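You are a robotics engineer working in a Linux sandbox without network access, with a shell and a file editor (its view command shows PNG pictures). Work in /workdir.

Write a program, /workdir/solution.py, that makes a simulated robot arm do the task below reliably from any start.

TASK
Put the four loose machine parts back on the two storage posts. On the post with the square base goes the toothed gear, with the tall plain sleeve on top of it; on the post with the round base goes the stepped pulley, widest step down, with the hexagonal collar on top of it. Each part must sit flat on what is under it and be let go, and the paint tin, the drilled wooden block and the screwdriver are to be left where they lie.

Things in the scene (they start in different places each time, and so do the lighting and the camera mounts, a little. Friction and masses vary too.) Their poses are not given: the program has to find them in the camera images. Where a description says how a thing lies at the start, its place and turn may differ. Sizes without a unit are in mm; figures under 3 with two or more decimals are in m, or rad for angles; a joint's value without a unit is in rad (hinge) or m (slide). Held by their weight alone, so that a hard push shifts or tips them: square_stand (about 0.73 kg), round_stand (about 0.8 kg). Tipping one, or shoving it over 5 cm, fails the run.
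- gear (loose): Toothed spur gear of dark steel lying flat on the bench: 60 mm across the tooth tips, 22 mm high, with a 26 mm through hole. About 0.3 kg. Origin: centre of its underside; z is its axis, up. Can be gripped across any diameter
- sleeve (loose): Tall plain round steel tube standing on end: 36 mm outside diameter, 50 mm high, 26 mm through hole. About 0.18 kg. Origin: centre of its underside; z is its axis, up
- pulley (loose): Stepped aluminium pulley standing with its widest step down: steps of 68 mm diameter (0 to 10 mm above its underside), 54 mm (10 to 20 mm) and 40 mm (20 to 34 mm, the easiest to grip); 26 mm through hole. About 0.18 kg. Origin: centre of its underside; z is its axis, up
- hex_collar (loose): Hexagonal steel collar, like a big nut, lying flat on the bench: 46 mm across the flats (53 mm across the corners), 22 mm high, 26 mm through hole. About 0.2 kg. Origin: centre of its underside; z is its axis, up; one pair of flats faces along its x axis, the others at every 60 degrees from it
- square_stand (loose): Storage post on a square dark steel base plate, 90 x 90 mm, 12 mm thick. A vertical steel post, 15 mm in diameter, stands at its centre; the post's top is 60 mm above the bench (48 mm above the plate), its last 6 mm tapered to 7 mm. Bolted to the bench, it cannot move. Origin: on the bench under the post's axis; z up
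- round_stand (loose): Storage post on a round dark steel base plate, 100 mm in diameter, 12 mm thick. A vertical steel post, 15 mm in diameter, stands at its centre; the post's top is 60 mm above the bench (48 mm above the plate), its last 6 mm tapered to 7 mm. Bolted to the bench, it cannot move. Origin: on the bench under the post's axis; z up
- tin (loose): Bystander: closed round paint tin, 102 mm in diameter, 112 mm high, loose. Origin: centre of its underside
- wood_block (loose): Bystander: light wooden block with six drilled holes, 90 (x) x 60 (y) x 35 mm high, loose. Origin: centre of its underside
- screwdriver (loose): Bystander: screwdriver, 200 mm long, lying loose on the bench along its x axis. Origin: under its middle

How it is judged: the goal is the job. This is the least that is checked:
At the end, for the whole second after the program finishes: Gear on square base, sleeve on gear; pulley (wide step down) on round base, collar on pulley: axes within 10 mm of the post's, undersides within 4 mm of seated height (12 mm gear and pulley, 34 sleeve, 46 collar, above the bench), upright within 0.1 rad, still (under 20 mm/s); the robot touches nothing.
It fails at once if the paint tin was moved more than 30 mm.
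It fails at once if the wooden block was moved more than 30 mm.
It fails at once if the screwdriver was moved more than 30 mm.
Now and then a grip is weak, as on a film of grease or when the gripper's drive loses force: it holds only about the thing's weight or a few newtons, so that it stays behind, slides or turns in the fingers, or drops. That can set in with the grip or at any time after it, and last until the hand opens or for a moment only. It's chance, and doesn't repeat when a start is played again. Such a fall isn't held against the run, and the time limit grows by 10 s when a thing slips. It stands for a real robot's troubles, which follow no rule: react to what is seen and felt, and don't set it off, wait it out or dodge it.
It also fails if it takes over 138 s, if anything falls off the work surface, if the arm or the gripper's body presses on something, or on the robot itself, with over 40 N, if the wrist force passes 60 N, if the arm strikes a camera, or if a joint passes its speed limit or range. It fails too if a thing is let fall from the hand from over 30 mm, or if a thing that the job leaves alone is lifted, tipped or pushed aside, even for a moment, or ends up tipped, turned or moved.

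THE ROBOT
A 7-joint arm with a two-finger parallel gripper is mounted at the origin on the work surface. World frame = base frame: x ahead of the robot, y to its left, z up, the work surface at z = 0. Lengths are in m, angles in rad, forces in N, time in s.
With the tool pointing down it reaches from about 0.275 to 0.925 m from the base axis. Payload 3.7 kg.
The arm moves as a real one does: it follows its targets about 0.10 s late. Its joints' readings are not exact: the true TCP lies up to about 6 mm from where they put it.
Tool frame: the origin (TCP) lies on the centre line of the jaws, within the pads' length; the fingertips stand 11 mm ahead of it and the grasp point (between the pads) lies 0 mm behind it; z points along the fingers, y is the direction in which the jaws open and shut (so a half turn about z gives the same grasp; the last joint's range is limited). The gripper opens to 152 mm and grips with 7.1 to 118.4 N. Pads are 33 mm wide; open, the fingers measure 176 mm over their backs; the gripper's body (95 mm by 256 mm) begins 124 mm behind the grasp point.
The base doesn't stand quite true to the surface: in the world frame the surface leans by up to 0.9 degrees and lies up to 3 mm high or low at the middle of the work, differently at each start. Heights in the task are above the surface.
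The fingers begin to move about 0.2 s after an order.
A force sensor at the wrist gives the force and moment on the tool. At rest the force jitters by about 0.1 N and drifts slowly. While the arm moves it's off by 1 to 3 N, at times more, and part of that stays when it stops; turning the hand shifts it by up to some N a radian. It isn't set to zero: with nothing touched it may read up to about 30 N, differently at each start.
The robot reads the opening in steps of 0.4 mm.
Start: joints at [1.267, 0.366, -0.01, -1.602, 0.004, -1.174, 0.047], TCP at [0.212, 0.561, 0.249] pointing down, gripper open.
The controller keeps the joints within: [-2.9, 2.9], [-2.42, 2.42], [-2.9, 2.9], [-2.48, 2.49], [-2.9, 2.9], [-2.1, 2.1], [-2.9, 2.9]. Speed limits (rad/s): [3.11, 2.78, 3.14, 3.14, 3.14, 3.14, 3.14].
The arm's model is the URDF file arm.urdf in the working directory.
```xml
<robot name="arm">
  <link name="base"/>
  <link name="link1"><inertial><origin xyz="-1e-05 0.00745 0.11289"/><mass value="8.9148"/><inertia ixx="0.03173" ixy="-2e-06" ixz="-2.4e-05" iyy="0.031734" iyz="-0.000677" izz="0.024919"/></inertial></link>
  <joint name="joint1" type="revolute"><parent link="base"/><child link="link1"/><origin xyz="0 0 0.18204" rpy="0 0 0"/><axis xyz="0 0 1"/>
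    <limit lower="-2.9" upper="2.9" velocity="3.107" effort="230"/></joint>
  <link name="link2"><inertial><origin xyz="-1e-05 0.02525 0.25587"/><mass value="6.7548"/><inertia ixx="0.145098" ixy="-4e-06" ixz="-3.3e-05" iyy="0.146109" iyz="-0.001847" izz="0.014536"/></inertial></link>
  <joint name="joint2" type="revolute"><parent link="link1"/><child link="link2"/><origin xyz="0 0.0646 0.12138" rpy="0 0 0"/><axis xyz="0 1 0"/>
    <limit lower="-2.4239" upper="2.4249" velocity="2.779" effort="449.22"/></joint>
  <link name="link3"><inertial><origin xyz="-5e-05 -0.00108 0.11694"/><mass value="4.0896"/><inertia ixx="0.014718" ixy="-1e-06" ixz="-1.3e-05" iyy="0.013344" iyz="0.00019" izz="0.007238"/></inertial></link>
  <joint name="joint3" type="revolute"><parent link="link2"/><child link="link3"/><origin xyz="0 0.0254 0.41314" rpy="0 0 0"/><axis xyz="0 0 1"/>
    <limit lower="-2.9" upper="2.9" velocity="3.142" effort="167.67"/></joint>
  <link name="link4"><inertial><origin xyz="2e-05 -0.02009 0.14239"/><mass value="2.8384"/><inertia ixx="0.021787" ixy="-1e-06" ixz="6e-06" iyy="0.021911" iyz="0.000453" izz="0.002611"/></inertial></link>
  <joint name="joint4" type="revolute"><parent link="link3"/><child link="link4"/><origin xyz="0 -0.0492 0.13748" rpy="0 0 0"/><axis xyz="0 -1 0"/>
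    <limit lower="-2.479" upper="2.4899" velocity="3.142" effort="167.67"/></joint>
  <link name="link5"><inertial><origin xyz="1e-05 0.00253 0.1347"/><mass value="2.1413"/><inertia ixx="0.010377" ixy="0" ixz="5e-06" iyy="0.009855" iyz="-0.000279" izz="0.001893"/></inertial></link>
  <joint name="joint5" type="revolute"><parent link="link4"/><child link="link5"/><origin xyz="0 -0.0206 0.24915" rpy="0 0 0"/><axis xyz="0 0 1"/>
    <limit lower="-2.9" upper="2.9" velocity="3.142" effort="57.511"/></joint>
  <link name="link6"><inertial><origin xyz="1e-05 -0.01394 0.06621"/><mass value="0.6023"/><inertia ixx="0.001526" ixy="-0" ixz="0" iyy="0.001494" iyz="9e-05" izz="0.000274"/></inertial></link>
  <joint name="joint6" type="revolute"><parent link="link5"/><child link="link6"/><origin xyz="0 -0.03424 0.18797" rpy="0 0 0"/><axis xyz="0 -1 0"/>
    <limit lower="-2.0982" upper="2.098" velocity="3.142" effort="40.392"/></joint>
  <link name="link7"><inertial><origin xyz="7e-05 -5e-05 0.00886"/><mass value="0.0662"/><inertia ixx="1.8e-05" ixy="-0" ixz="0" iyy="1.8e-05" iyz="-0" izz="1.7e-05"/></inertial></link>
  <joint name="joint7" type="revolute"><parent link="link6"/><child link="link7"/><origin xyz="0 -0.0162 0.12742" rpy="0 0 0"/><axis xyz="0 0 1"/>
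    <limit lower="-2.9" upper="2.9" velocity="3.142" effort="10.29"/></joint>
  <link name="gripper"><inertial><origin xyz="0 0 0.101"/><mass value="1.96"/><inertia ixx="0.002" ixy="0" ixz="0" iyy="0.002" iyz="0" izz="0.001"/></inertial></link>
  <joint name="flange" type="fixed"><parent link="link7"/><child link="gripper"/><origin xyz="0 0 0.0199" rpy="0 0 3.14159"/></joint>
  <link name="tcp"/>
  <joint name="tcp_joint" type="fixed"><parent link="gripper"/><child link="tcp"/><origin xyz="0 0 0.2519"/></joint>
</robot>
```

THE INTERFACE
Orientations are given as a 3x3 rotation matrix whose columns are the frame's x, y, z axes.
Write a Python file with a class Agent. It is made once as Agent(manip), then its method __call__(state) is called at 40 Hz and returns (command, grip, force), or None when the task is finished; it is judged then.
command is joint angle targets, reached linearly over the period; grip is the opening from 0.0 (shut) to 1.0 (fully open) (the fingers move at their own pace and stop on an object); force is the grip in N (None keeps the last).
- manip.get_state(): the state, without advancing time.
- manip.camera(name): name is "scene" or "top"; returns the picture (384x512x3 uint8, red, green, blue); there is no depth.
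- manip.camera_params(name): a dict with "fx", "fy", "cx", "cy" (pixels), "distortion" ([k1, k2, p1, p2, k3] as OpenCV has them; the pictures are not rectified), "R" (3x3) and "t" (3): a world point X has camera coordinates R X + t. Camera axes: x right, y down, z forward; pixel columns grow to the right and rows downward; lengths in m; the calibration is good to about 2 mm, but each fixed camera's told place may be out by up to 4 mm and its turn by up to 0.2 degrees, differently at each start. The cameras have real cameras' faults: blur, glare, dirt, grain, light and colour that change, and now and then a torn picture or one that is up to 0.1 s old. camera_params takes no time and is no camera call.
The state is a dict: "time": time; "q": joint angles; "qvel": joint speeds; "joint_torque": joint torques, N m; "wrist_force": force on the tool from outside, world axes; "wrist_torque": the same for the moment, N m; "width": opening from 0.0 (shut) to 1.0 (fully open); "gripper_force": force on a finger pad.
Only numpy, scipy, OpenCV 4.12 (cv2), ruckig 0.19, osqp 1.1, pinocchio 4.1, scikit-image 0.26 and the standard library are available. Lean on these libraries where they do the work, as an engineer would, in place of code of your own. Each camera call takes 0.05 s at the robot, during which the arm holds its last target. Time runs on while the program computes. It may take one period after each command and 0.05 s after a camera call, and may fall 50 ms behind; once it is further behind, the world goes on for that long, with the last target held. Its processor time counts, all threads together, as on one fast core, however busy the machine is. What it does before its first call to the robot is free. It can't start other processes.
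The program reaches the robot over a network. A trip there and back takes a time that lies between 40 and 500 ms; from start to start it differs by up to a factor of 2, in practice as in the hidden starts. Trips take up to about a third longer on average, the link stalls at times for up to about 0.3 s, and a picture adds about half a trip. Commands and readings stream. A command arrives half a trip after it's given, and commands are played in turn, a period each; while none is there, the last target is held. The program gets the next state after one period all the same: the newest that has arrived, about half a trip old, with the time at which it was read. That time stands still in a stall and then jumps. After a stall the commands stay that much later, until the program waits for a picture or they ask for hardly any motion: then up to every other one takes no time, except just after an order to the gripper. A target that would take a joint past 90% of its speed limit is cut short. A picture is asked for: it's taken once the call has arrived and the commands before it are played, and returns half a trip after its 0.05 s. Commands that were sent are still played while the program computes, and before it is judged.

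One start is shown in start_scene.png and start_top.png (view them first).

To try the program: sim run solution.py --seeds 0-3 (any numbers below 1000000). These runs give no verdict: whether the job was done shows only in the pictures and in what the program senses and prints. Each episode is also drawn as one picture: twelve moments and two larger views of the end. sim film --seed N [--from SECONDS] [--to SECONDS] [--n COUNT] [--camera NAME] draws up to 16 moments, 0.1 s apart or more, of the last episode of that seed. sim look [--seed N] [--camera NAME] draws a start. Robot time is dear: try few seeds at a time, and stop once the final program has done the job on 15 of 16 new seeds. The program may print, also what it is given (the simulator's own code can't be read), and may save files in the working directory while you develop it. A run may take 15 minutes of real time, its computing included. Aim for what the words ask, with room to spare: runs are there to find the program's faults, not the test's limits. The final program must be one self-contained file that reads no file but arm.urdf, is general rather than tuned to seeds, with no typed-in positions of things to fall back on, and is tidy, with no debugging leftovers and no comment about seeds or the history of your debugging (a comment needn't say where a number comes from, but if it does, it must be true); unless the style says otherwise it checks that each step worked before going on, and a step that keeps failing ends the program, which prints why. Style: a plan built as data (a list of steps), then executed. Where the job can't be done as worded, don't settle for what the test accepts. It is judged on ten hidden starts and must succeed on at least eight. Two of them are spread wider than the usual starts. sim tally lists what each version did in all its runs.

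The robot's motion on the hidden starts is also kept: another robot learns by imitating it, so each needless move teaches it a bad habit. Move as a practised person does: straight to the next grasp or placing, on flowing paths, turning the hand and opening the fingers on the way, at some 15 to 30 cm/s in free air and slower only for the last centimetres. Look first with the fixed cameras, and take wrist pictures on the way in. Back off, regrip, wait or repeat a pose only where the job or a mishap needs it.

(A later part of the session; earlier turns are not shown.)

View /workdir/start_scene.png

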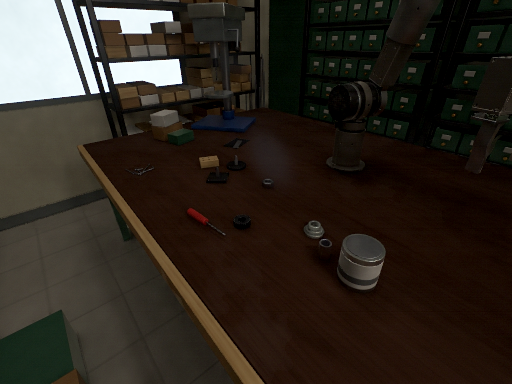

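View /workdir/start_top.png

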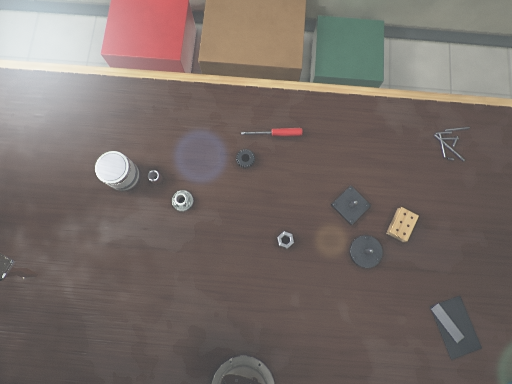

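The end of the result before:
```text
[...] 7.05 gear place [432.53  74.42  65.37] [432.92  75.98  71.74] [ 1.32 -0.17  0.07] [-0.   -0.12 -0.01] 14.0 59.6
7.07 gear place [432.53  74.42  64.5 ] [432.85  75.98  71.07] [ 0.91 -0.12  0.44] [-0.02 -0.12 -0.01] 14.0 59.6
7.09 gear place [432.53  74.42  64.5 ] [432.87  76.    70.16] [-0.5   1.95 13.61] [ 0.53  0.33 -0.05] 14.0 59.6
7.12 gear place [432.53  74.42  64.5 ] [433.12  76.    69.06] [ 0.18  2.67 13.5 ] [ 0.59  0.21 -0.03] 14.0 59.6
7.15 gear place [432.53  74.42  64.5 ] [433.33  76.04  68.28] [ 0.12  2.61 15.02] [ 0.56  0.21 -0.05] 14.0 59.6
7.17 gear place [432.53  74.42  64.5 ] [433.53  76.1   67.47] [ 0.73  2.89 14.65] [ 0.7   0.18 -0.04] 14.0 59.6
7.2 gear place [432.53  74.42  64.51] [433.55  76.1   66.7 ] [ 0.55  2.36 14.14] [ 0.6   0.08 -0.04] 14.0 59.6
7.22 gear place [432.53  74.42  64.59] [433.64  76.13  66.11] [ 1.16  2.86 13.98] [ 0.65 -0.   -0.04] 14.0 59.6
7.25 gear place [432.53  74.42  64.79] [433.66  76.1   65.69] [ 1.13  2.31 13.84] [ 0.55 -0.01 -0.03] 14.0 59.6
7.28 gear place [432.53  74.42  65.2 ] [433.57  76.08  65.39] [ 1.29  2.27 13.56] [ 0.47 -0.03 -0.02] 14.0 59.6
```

```bash
cd /workdir; grep -n "" solution.py | sed -n '1,60p;345,960p'
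```

```bash
cd /workdir; wc -l solution.py; sim tally
```

```text
1:"""Put the gear and sleeve on the square stand's post, the pulley and collar on the round stand's.
2:
3:Things are found by matching their known shapes in both fixed cameras. One Kalman filter holds
4:their places together with the errors of the cameras, the bench and the joint readings, and learns
5:from what the fingers feel. The plan is a list of steps; a step that fails is replaced by recovery
6:steps, and a part that keeps failing ends the program.
7:"""
8:import itertools
9:from collections import Counter, deque
10:from dataclasses import dataclass, replace
11:from functools import cached_property
12:
13:import cv2
14:import numpy as np
15:import pinocchio as pin
16:from ruckig import InputParameter, Ruckig, Trajectory
17:from scipy import fft
18:from scipy.interpolate import BPoly, CubicSpline
19:from scipy.ndimage import gaussian_filter1d
20:from scipy.spatial.transform import Rotation
21:
22:cv2.setNumThreads(1)
23:
24:DT = 0.025
25:UP = np.array([0.0, 0.0, 1.0])
26:POINT_DOWN = np.diag([1.0, -1.0, -1.0])
27:FULL_OPENING, FINGERTIP, SENSOR_TO_TCP = 0.152, 0.011, 0.252
28:BORE_RADIUS, PLATE_TOP, POST_TOP = 0.013, 0.012, 0.060
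29:
30:# The grip is light on purpose: the arm is stiff, and a part that meets something then slides
31:# between the pads well before the wrist's force limit is reached.
32:CARRY_FORCE, SET_DOWN_FORCE = 14.0, 9.0
33:CONTACT_FORCE = 6.0
34:FREE_SPEED, NEAR_SPEED, THREAD_SPEED, TOUCH_SPEED, CLOSING_SPEED = 0.28, 0.08, 0.035, 0.012, 0.06
35:ACCELERATION, BEND_ACCELERATION = 0.7, 1.6
36:GRASP_GAP, RELEASE_GAP, CLEARANCE = 0.014, 0.008, 0.018
37:MAX_TRIES = 5
38:
39:
40:@dataclass(frozen=True)
41:class Part:
42:    stand: str
43:    seat: float  # height of its underside once placed
44:    width: float  # between the pads
45:    hold: float  # height of the TCP above its underside
46:
47:
48:PARTS = {
49:    "gear": Part("square_stand", 0.012, 0.060, 0.019),
50:    "sleeve": Part("square_stand", 0.034, 0.036, 0.037),
51:    "pulley": Part("round_stand", 0.012, 0.040, 0.035),
52:    "hex_collar": Part("round_stand", 0.046, 0.046, 0.019),
53:}
54:STANDS = ("square_stand", "round_stand")
55:
56:
57:class Mishap(Exception):
58:    """A step did not work; the steps named in remedy come before the part is tried again."""
59:
60:    def __init__(self, reason, remedy=("find",)):
345:    def __init__(self, middle):
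346:        self.middle = middle
347:        self.places = {name: slice(23 + 2 * k, 25 + 2 * k) for k, name in enumerate(SHAPES)}
348:        sigma = np.r_[0, ([0.002] * 3 + [0.0017] * 3) * 2, 0.002, 0.007, 0.007, [0.002] * 7, [1] * 2 * len(SHAPES)]
349:        self.P = np.diag(sigma ** 2)
350:        self.x = np.eye(len(sigma))[0]
351:
352:    def constant(self, vector):
353:        rows = np.zeros((len(vector), len(self.x)))
354:        rows[:, 0] = vector
355:        return rows
356:
357:    def place(self, name):
358:        return self.x[self.places[name]].copy()
359:
360:    def point(self, name, xy, z=0.0):
361:        """The point on a thing's axis z above the bench; xy is roughly where the thing is."""
362:        rows = self.constant(z * UP)
363:        rows[:2, self.places[name]] = np.eye(2)
364:        rows[2, self.BENCH] = 1, *(xy - self.middle)
365:        return rows
366:
367:    def tcp(self, position, jacobian):
368:        """Where the TCP truly is when the joints' readings put it at position."""
369:        rows = self.constant(position)
370:        rows[:, self.JOINTS] = jacobian[:3]
371:        return rows
372:
373:    def observe(self, rows, measured, sigma):
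374:        """Take in a measurement, trusting it less the more surprising it is."""
375:        error = measured - rows @ self.x
376:        spread = rows @ self.P @ rows.T + sigma ** 2 * np.eye(len(rows))
377:        spread *= max(1, error @ np.linalg.solve(spread, error) / 9)
378:        gain = self.P @ rows.T @ np.linalg.inv(spread)
379:        self.x = self.x + gain @ error
380:        self.P = self.P - gain @ spread @ gain.T
381:
382:    def see(self, name, camera, sighting):
383:        thing = sighting.thing
384:        z = thing.z + thing.shape.rims[0][1]
385:        ray = np.r_[thing.xy, z] - sighting.eye
386:        rows = self.point(name, thing.xy)
387:        rows[:, self.CAMERAS[camera]] = np.c_[np.eye(3), -pin.skew(ray)]
388:        sigma = (0.0005, 0.001)[camera] * (1 + np.exp(2 * (2.2 - sighting.gain)))
389:        if name not in (*PARTS, *STANDS) or thing.shape is FALLEN_SLEEVE:
390:            sigma *= 3  # their shapes are modelled only roughly
391:        self.observe(np.c_[np.eye(2), -ray[:2] / ray[2]] @ rows, thing.xy, sigma)
392:
393:    def arm_moved(self):
394:        """The joints' errors are not quite the same in every pose."""
395:        self.P[self.JOINTS, self.JOINTS] += 0.0008 ** 2 * np.eye(7)
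396:
397:    def moved(self, name, sigma):
398:        """The thing may have shifted by about sigma."""
399:        self.P[self.places[name], self.places[name]] += sigma ** 2 * np.eye(2)
400:
401:
402:# ---------------------------------------------------------------- kinematics and paths
403:
404:class Arm:
405:    def __init__(self):
406:        self.model = pin.buildModelFromUrdf("arm.urdf")
407:        self.data = self.model.createData()
408:        self.frame = self.model.getFrameId("tcp")
409:
410:    def pose(self, q):
411:        pin.framesForwardKinematics(self.model, self.data, q)
412:        return self.data.oMf[self.frame].translation.copy(), self.data.oMf[self.frame].rotation.copy()
413:
414:    def jacobian(self, q):
415:        return pin.computeFrameJacobian(self.model, self.data, q, self.frame, pin.LOCAL_WORLD_ALIGNED)
416:
417:    def solve(self, q, position, rotation, iterations=3):
418:        """Joint angles for a pose, from a guess nearby. Joint 3 stays put, which keeps the elbow up."""
419:        for _ in range(iterations):
420:            p, R = self.pose(q)
421:            J = self.jacobian(q) * [1, 1, 0, 1, 1, 1, 1]
422:            error = np.r_[position - p, pin.log3(rotation @ R.T)]
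423:            q = q + np.linalg.solve(J.T @ J + 1e-5 * np.eye(7), J.T @ error).clip(-0.4, 0.4)
424:        return q
425:
426:    def reach(self, q, position, rotation):
427:        """As solve, for a pose far from the guess; None if it is out of range."""
428:        q = self.solve(q, position, rotation, 12)
429:        reached = np.linalg.norm(self.pose(q)[0] - position) < 1e-3
430:        return q if reached and self.within_limits(q) else None
431:
432:    def within_limits(self, q):
433:        return bool(np.all(np.abs(q) < self.model.upperPositionLimit - 0.08))
434:
435:    def hides(self, q, eye, points):
436:        """Which of the points the arm, taken as a chain of balls, hides from a camera."""
437:        p, R = self.pose(q)
438:        joints = [self.data.oMi[k].translation for k in (2, 4, 6)] + [p - 0.17 * R[:, 2]]
439:        balls = [(centre, 0.11) for a, b in itertools.pairwise(joints) for centre in np.linspace(a, b, 5)]
440:        rays = points - eye
441:        rays = rays / np.linalg.norm(rays, axis=-1, keepdims=True)
442:        hidden = np.zeros(points.shape[:-1], bool)
443:        for centre, radius in balls + [(joints[-1], 0.14), (p - 0.04 * R[:, 2], 0.06)]:
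444:            hidden |= rays @ (centre - eye) > np.sqrt(max(np.sum((centre - eye) ** 2) - radius ** 2, 0))
445:        return hidden
446:
447:
448:def hand_points(opening):
449:    """Points on the fingers and the underside of the gripper's body, in the tool frame."""
450:    fingers = [(x * half_width, side * (opening / 2 + y * thickness), z)
451:               for z, half_width, thickness in ((FINGERTIP, 0.0165, 0.012), (-0.02, 0.018, 0.014),
452:                                                (-0.05, 0.022, 0.020), (-0.085, 0.024, 0.020))
453:               for side in (-1, 1) for x in (-1, 0, 1) for y in (0, 1)]
454:    body = [(x, y, z) for x in (-0.048, 0.048) for y in np.linspace(-0.128, 0.128, 5) for z in (-0.124, -0.2)]
455:    return np.array(fingers + body)
456:
457:
458:def clearance(points, things):
459:    """The least distance to any thing, over the last axis but one of points."""
460:    return np.min([thing.distance(points).min(-1) for thing in things], 0)
461:
462:
463:class Route:
464:    """Straight up, over in one arc while the hand turns, and straight down. Its length counts turning too."""
465:
466:    def __init__(self, start, goal, rise, fall, arch):
467:        (p0, self.R0), (p1, R1) = start, goal
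468:        self.rotation_vector = pin.log3(R1 @ self.R0.T)
469:        a, b = p0 + rise * UP, p1 + fall * UP
470:        over_b = b + arch * UP
471:        over_a = a + arch * UP if rise else a + [0.3, 0.3, 0] * (b - a) + max(over_b[2] - a[2], 0) * UP
472:        controls = np.c_[[a, (a + over_a) / 2, over_a, over_b, (b + over_b) / 2, b], [0, 0, 0, 1, 1, 1]]
473:        arc = BPoly(controls[:, None], [0, 1])(np.linspace(0, 1, 60))
474:        radii = np.linalg.norm(arc[:, :2], axis=1)
475:        shortfall = max(min(0.34, radii[0], radii[-1]) - radii.min(), 0)
476:        arc[:, :2] *= (1 + shortfall * 4 * arc[:, 3] * (1 - arc[:, 3]) / radii)[:, None]
477:        samples = np.vstack([np.linspace(np.r_[p0, 0], arc[0], int(np.ceil(rise / 0.003)), endpoint=False), arc,
478:                             np.linspace(arc[-1], np.r_[p1, 1], int(np.ceil(fall / 0.002)) + 1)[1:]])
479:        metric = np.array([1, 1, 1, 0.2 * np.linalg.norm(self.rotation_vector)])
480:        s = np.r_[0, np.cumsum(np.linalg.norm(np.diff(samples, axis=0) * metric, axis=1) + 1e-9)]
481:        self.curve = CubicSpline(s, samples)
482:        self.goal, self.length, self.rise, self.fall = goal, s[-1], rise, fall
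483:
484:    def pose(self, s):
485:        sample = self.curve(s)
486:        return sample[:3], pin.exp3(sample[3] * self.rotation_vector) @ self.R0
487:
488:    def sweep(self, points):
489:        """Tool-frame points at even steps along the arc."""
490:        samples = self.curve(np.linspace(self.rise, self.length - self.fall, 30))
491:        R = Rotation.from_rotvec(samples[:, 3:] * self.rotation_vector).as_matrix() @ self.R0
492:        return points @ R.transpose(0, 2, 1) + samples[:, None, :3]
493:
494:    def schedule(self, zones):
495:        """Distance along the route at each tick. The speed rises once and falls once, low enough for the
496:        bends, and keeps to the zones (from, to, speed), which are given as distances before the end."""
497:        s = np.linspace(0, self.length, int(self.length / 0.0005) + 3)
498:        bend = np.linalg.norm(self.curve(s, 2)[:, :3], axis=1)
499:        limit = np.sqrt(BEND_ACCELERATION / (bend + 1e-6)).clip(0.06, FREE_SPEED)
500:        crest = np.abs(self.curve(s)[:, 3] - 0.5).argmin()
501:        limit[:crest] = np.minimum.accumulate(limit[:crest][::-1])[::-1]
502:        limit[crest:] = np.minimum.accumulate(limit[crest:])
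503:        for far, near, speed in zones:
504:            inside = (self.length - s <= far) & (self.length - s >= near)
505:            limit[inside] = np.minimum(limit[inside], speed)
506:        limit[[0, -1]] = 0
507:        gained = 2 * ACCELERATION * s
508:        squared = np.minimum.accumulate(limit ** 2 - gained) + gained
509:        speed = np.sqrt((np.minimum.accumulate((squared + gained)[::-1])[::-1] - gained).clip(0))
510:        times = np.r_[0, np.cumsum(2 * np.diff(s) / (speed[1:] + speed[:-1]))]
511:        ticks = np.arange(-3 * DT, times[-1] + 4 * DT, DT)
512:        return gaussian_filter1d(np.interp(ticks, times, s), 1.8, mode="nearest", radius=3)
513:
514:
515:# ---------------------------------------------------------------- the plan and its execution
516:
517:@dataclass(frozen=True)
518:class Step:
519:    action: str
520:    part: str = ""
521:
522:
523:@dataclass
524:class Hold:
525:    """How a part sits in the hand."""
526:    name: str
527:    underside: np.ndarray  # centre of its underside in the tool frame, as rows of the estimate
528:    upright: np.ndarray  # a tool rotation that holds it upright
529:    width: float
530:
531:
532:class Descent:
533:    """Watches the wrist while a held part comes down onto the TCP position landing. It feels for contact
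534:    from below; lower than the height post_tip it also gives way when the post pushes sideways."""
535:
536:    def __init__(self, agent, landing, post_tip=None):
537:        self.agent, self.landing, self.post_tip = agent, landing, post_tip
538:        self.rest = self.contact = None
539:        self.sidestep, self.direction = np.zeros(3), np.zeros(3)
540:        self.steps, self.ticks_since_step = 0, np.inf
541:
542:    def feel(self):
543:        agent = self.agent
544:        position = agent.measured[0]
545:        if self.contact is not None or np.linalg.norm((position - self.landing - self.sidestep)[:2]) > 0.006:
546:            return self.contact is not None
547:        if self.rest is None or (self.post_tip and position[2] > self.post_tip + 0.003):
548:            self.rest = agent.wrench(7)
549:        load = agent.wrench(1) - self.rest
550:        if load[2] > CONTACT_FORCE:
551:            self.contact = load
552:            return True
553:        if self.post_tip and position[2] < self.post_tip:
554:            self.give_way((agent.wrench(3) - self.rest)[:2])
555:        if self.post_tip and agent.target[0][2] < min(self.post_tip - 0.003, self.landing[2] + 0.03):
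556:            agent.force = SET_DOWN_FORCE
557:        return False
558:
559:    def give_way(self, push):
560:        """Step 3 mm with a sideways push, then allow for the arm's lag before judging again."""
561:        self.ticks_since_step += 1
562:        if np.linalg.norm(push) > 2.2 and self.ticks_since_step > 16 and self.steps < 2:
563:            self.direction = np.r_[push, 0] / np.linalg.norm(push)
564:            self.steps, self.ticks_since_step = self.steps + 1, 0
565:        if self.ticks_since_step < 6:
566:            self.sidestep += 0.0005 * self.direction
567:
568:
569:def make_plan(things, start):
570:    """Pick and place each part, the lower one of a stack first, in the order with the least travel."""
571:    def stackable(order):
572:        return all(PARTS[a].seat < PARTS[b].seat for a, b in itertools.combinations(order, 2)
573:                   if PARTS[a].stand == PARTS[b].stand)
574:
575:    def travel(order):
576:        stops = [start] + [things[name].xy for part in order for name in (part, PARTS[part].stand)]
577:        return np.linalg.norm(np.diff(stops, axis=0), axis=1).sum()
578:
579:    order = min(filter(stackable, itertools.permutations(PARTS)), key=travel)
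580:    return [Step(action, part) for part in order for action in ("pick", "place")] + [Step("withdraw")]
581:
582:
583:class Agent:
584:    def __init__(self, manip):
585:        self.manip = manip
586:        self.arm = Arm()
587:        self.states = deque(maxlen=60)
588:        self.q = None
589:        self.opening, self.force = FULL_OPENING, CARRY_FORCE
590:        self.things, self.scene_gains, self.placed = {}, {}, set()
< truncated lines 307-430 >
...   for thing in things]
715:        arch = np.clip(0.25 * np.linalg.norm((goal[0] - start[0])[:2]), 0.004, 0.06)
716:        best = None
717:        for extra_rise, extra_fall in sorted(itertools.product((0, 0.012, 0.03, 0.06, 0.10), repeat=2), key=sum):
718:            route = Route(start, goal, rise + extra_rise, fall + extra_fall, arch)
719:            swept = route.sweep(points)
720:            spare = min(thing.distance(swept).min() - berth for thing, berth in zip(things, berths))
721:            if best is None or spare > best[0] + 0.002:
722:                best = spare, route
723:            if spare >= 0:
724:                break
725:        q = self.q
726:        for s in np.linspace(0, best[1].length, 40):
727:            previous, q = q, self.arm.solve(q, *best[1].pose(s))
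728:            if not self.arm.within_limits(q) or np.abs(q - previous).max() > 8 * best[1].length / 39:
729:                return None
730:        return best[1]
731:
732:    def first_route(self, goals, rise, fall, opening):
733:        """A route to the first of the goals that can be reached."""
734:        for goal in goals:
735:            route = goal[0] is not None and self.plan_route(goal, rise, fall, opening)
736:            if route:
737:                return route
738:        raise Failure("the arm cannot get to where it has to go")
739:
740:    def follow(self, route, zones=(), opening=None, guard=None):
741:        """Move along a route. Ends at once if the guard feels contact, and brakes if the held part is lost.
742:        Given an opening, the fingers take it once they are clear, and are told to close just before the end."""
743:        schedule = route.schedule(zones)
744:        tick, rate = 0.0, 1.0
745:        while tick < len(schedule) - 1 and rate > 0:
746:            tick += rate
747:            s = np.interp(tick, np.arange(len(schedule)), schedule)
748:            position, rotation = route.pose(s)
749:            self.q = self.arm.solve(self.q, position + (guard.sidestep if guard else 0), rotation)
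750:            if opening and s >= route.rise:
751:                self.opening = opening - CLOSING_SPEED * DT * max(tick + 8 - len(schedule), 0)
752:            yield
753:            if rate == 1 and self.dropped():
754:                self.lost_at = self.measured[0]
755:            if rate < 1 or self.dropped():
756:                rate -= DT / 0.3
757:            elif guard and guard.feel():
758:                return
759:        if rate < 1:
760:            self.hold = None
761:            raise Mishap("it slipped out of the fingers")
762:
763:    def lift(self, height, speed):
764:        position, rotation = self.target
765:        move, trajectory = InputParameter(1), Trajectory(1)
766:        move.target_position, move.max_velocity = [height], [speed]
767:        move.max_acceleration, move.max_jerk = [ACCELERATION], [10.0]
768:        Ruckig(1).calculate(move, trajectory)
769:        for t in np.arange(DT, trajectory.duration + DT, DT):
770:            self.q = self.arm.solve(self.q, position + trajectory.at_time(t)[0][0] * UP, rotation)
771:            yield
772:
773:    def settle(self):
774:        yield from self.wait(lambda: np.linalg.norm(self.measured[0] - self.target[0]) < 0.003, 1.0)
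775:
776:    def rise_needed(self):
777:        """How far the open hand has to go straight up to be above whatever is between or beside its fingers."""
778:        position, rotation = self.target
779:        lowest = (hand_points(self.width) @ rotation[2]).min() + position[2]
780:        tops = [thing.z + thing.shape.height for thing in self.things.values()
781:                if np.linalg.norm(thing.xy - position[:2]) < 0.03]
782:        return max(max(tops, default=0) + 0.014 - lowest, 0)
783:
784:    # ---- steps
785:
786:    def grasps(self, name):
787:        """Ways to grip a part: (tool rotation, the rotation that then holds it upright, the TCP's
788:        offset and the offset of the part's underside, both from the bench under the part's middle)."""
789:        thing, current = self.things[name], self.target[1]
790:        if thing.shape is FALLEN_SLEEVE:
791:            for yaw, flip in itertools.product((thing.yaw, thing.yaw + np.pi), (0, np.pi)):
792:                along, across = turn(yaw).T[:2]
793:                rotation = pin.exp3(-np.pi / 4 * across) @ turn(yaw + flip) @ POINT_DOWN
794:                yield (rotation, pin.exp3(np.pi / 2 * across) @ rotation,
795:                       (thing.z + 0.027) * UP - 0.004 * along, (thing.z + 0.018) * UP + 0.025 * along)
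796:            return
797:        if thing.shape.period:
798:            yaws = thing.yaw + np.pi / 2 + np.arange(6) * np.pi / 3
799:        else:
800:            yaws = np.arctan2(current[1, 0], current[0, 0]) + np.arange(24) * np.pi / 12
801:        for yaw in yaws:
802:            rotation = turn(yaw) @ POINT_DOWN
803:            yield rotation, rotation, (thing.z + PARTS[name].hold) * UP, thing.z * UP
804:
805:    def awkwardness(self, position, rotation, points, things):
806:        """Cost of putting the hand somewhere: nearness to things, turning, and winding up the last joint."""
807:        room = clearance(points @ rotation.T + position, things)
808:        heading = turn(np.arctan2(position[1], position[0]))[:, 0]
809:        return (150 * max(CLEARANCE - room, 0) + np.linalg.norm(pin.log3(rotation @ self.target[1].T)) * 0.3
810:                + max(-heading @ rotation[:, 0], 0))
811:
812:    def pick(self, name):
813:        part, thing = PARTS[name], self.things[name]
814:        opening = part.width + 2 * GRASP_GAP
815:        seated = np.r_[self.things[part.stand].xy, part.seat + part.hold]
816:        base = self.estimate.point(name, thing.xy)
817:
818:        def cost(grasp):
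819:            at_post = clearance(hand_points(part.width + 2 * RELEASE_GAP) @ grasp[1].T + seated, self.beside_post(name))
820:            return (self.awkwardness(np.r_[thing.xy, 0] + grasp[2], grasp[0], hand_points(opening), self.others(name))
821:                    + 50 * max(CLEARANCE - at_post, 0))
822:
823:        grasps = sorted(self.grasps(name), key=cost)
824:        goals = ((self.aim(base + self.estimate.constant(grasp[2]), grasp[0]), grasp[0]) for grasp in grasps)
825:        fall = thing.shape.height + FINGERTIP - part.hold + 0.012 if thing.shape is not FALLEN_SLEEVE else 0.04
826:        route = self.first_route(goals, self.rise_needed(), fall, opening)
827:        rotation, upright, _, underside = next(grasp for grasp in grasps if grasp[0] is route.goal[1])
828:        zones = [(fall, 0, NEAR_SPEED)]
829:        self.force = CARRY_FORCE
830:        yield from self.follow(route, zones, opening)
831:
832:        offset = yield from self.close(part.width)
833:        on_bench = self.wrench(2)[2] - self.wrench(60)[2] > 8 and self.width > part.width + 0.005
834:        on_lower_step = name == "pulley" and abs(self.width - 0.054) < 0.004
835:        if on_bench or on_lower_step:
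836:            print(f"{self.states[-1]['time']:.1f} s, pick {name}: the fingertips are too low")
837:            tips = self.true_tcp(self.states[-1]["q"]) - base
838:            self.estimate.observe(tips[2:], thing.z + FINGERTIP + (0.0185 if on_lower_step else 0), 0.0015)
839:            yield from self.let_go(opening)
840:            yield from self.lift(0.006, NEAR_SPEED)
841:            offset = yield from self.close(part.width)
842:        self.lost_at = self.measured[0]
843:        if abs(self.width - part.width) > 0.005:
844:            raise Mishap(f"the fingers closed to {1000 * self.width:.0f} mm")
845:        from_tcp = rotation.T @ (base + self.estimate.constant(underside) - self.true_tcp(self.states[-1]["q"]))
846:        stood_free = thing.shape is SHAPES[name] and (clearance(np.r_[thing.xy, 0][None], self.others(name))
847:                                                      > thing.shape.radius + 0.005)
848:        if offset is not None and stood_free:
849:            self.estimate.arm_moved()
850:            self.estimate.observe(from_tcp[1:2], offset, 0.0012)
851:        from_tcp[1] = 0
852:        self.hold = Hold(name, from_tcp, upright, self.width)
853:
854:    def close(self, width):
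855:        """Close on a part. Returns how far off centre it stood along the jaws' axis, known from how far
856:        one pad pushed it before the other arrived, or None if that was not felt clearly."""
857:        began = self.states[-1]["time"]
858:        for _ in range(round(2.0 / DT)):
859:            self.opening = self.opening - CLOSING_SPEED * DT if self.opening > width - 0.006 else 0.0
860:            yield
861:            if self.states[-1]["gripper_force"] > 0.6 * CARRY_FORCE or self.width < width - 0.01:
862:                break
863:        self.opening = 0.0
864:        states = [state for state in self.states if state["time"] >= began]
865:        widths = FULL_OPENING * np.array([state["width"] for state in states])
866:        moments = np.array([state["wrist_torque"] for state in states]) @ self.target[1][:, 0]
867:        first = np.argmax([state["gripper_force"] > 0.02 for state in states])
868:        if first < 4 or widths[first - 1] - widths[first] > 0.004:
869:            return None
870:        closed = max(self.width, width - 0.0005)
871:        pushing = moments[first:][widths[first:] > closed + 0.0008] - np.median(moments[first - 4:first])
872:        if not len(pushing):
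873:            return 0.0
874:        if abs(pushing.mean()) < 0.025:
875:            return None
876:        return -np.sign(pushing.mean()) * (widths[first - 1:first + 1].mean() - closed) / 2
877:
878:    def over_post(self, z, rotation):
879:        """The TCP target that puts the held part's underside on its post's axis at height z."""
880:        stand = PARTS[self.hold.name].stand
881:        return self.aim(self.estimate.point(stand, self.things[stand].xy, z) - rotation @ self.hold.underside, rotation)
882:
883:    def place(self, name):
884:        part, hold = PARTS[name], self.hold
885:        overtravel, depth = 0.006, POST_TOP - part.seat
886:        tip = overtravel + depth
887:        zones = [(tip + 0.009, tip - 0.009, THREAD_SPEED), (tip, 0, NEAR_SPEED), (overtravel + 0.003, 0, TOUCH_SPEED)]
888:        opening = part.width + 2 * RELEASE_GAP
889:
890:        def cost(rotation):
891:            position = np.r_[self.things[part.stand].xy, part.seat] - rotation @ hold.underside @ self.estimate.x
892:            return self.awkwardness(position, rotation, hand_points(opening), self.beside_post(name))
893:
894:        rotations = sorted((turn(k * np.pi / 12) @ hold.upright for k in range(24)), key=cost)
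895:        rise = self.rise_needed() - 0.006
896:        for _ in range(3):
897:            goals = ((self.over_post(part.seat - overtravel, rotation), rotation) for rotation in rotations)
898:            route = self.first_route(goals, rise, tip + 0.016, hold.width)
899:            end, rotation = route.goal
900:            descent = Descent(self, end, end[2] + tip)
901:            self.force = CARRY_FORCE
902:            yield from self.follow(route, zones, guard=descent)
903:            yield from self.wait(lambda: descent.feel() or self.measured[0][2] < end[2] + 0.0007, 0.8)
904:            felt = descent.contact is not None
905:            height = self.measured[0][2] - end[2] - overtravel
906:            if not felt or height < np.clip(depth - 0.016, 0.007, 0.020):
907:                break
908:            print(f"{self.states[-1]['time']:.1f} s, place {name}: it landed on the post's tip")
909:            yield from self.feel_for_post(descent)
910:            rotations, rise = [rotation], max(end[2] + tip + 0.016 - self.target[0][2], 0.005)
911:        else:
912:            raise Mishap("it will not go onto the post", ("park", "find"))
913:
914:        slipped = self.dropped()
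915:        yield from self.let_go(opening)
916:        self.lost_at = self.measured[0]
917:        self.things[name] = Thing(SHAPES[name], self.things[part.stand].xy, 0.0, part.seat)
918:        if slipped or not felt or height > 0.012:
919:            raise Mishap("it was not felt to sit at its height")
920:        self.placed.add(name)
921:
922:    def feel_for_post(self, descent):
923:        """The held part has landed on its post's tip: the moment tells on which side of the bore."""
924:        yield from self.wait(lambda: False, 0.1)
925:        load = max(self.wrench(3) - descent.rest, descent.contact, key=lambda wrench: wrench[2])
926:        rotation = self.measured[1]
927:        underside = rotation @ self.hold.underside
928:        bore = underside @ self.estimate.x + SENSOR_TO_TCP * rotation[:, 2]
929:        side = (bore[2] * load[:2] + [-load[4], load[3]]) / load[2] - bore[:2]
930:        offset = side * np.clip(np.linalg.norm(side) - 0.004, 0.006, 0.016) / np.linalg.norm(side)
931:        stand = PARTS[self.hold.name].stand
932:        self.estimate.moved(stand, 0.006)
933:        post = self.estimate.point(stand, self.things[stand].xy)
934:        self.estimate.observe((post - self.true_tcp(self.states[-1]["q"]) - underside)[:2], offset, 0.002)
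935:
936:    def let_go(self, opening):
937:        """Open the fingers, and meanwhile stop pressing down."""
938:        width, self.hold, self.opening = self.width, None, opening
939:        yield from self.lift(np.clip(self.measured[0][2] - self.target[0][2], 0, 0.008), NEAR_SPEED)
940:        if not (yield from self.wait(lambda: self.width > min(width + 0.002, opening - 0.002), 2.0)):
941:            raise Failure("the fingers do not open")
942:
943:    def park(self, name):
944:        """Set the held part down on free bench nearby, where it can be seen and gripped afresh."""
945:        position, rotation = self.target
946:        spots = CELLS[::6, ::6].reshape(-1, 3).astype(float)
947:        spots = spots[(np.abs(np.linalg.norm(spots, axis=1) - 0.55) < 0.2)
948:                      & (clearance(spots[:, None], self.others(name)) > 0.085)]
949:        spot = min(spots, key=lambda xy: np.linalg.norm(xy - position))[:2]
950:        goal = self.estimate.constant(np.r_[spot, -0.006]) + UP[:, None] * self.estimate.point(name, spot)
951:        end = self.aim(goal - rotation @ self.hold.underside, rotation)
952:        route = self.first_route([(end, rotation)], 0.015, 0.04, self.hold.width)
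953:        self.force = SET_DOWN_FORCE
954:        yield from self.follow(route, [(0.032, 0, 0.025), (0.010, 0, TOUCH_SPEED)], guard=Descent(self, end))
955:        yield from self.let_go(PARTS[name].width + 2 * GRASP_GAP)
956:        self.lost_at, self.things[name] = self.measured[0], Thing(SHAPES[name], spot, 0.0)
957:
958:    def find(self, name):
959:        """Find a part after a mishap: by a glance if it has just stayed behind, else with the arm out of the way."""
960:        yield from self.let_go(max(self.opening, self.width + 0.010))
```

```text
1039 solution.py
version 1, dev/collect.py: 24 runs, on seeds 0-23; peak wrist force 0 N, highest fall 0 mm, largest shift of a thing to be left alone 0 mm
version 2, dev/probe.py: 2 runs, on seeds 0-1; peak wrist force 60 N, highest fall 0 mm, largest shift of a thing to be left alone 0 mm
version 3, dev/dbg.py: 4 runs, on seeds 0-3; peak wrist force 19 N, highest fall 0 mm, largest shift of a thing to be left alone 0 mm
version 4, dev/dbg.py: 8 runs, on seeds 4-11; peak wrist force 20 N, highest fall 0 mm, largest shift of a thing to be left alone 0 mm
version 5, dev/dbg.py: 3 runs, on seeds 12-14; peak wrist force 44 N, highest fall 21 mm, largest shift of a thing to be left alone 0 mm
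version 6, dev/dbg.py: 3 runs, on seeds 15-17; peak wrist force 60 N, highest fall 2 mm, largest shift of a thing to be left alone 1 mm
The program as it stands hasn't run.
```

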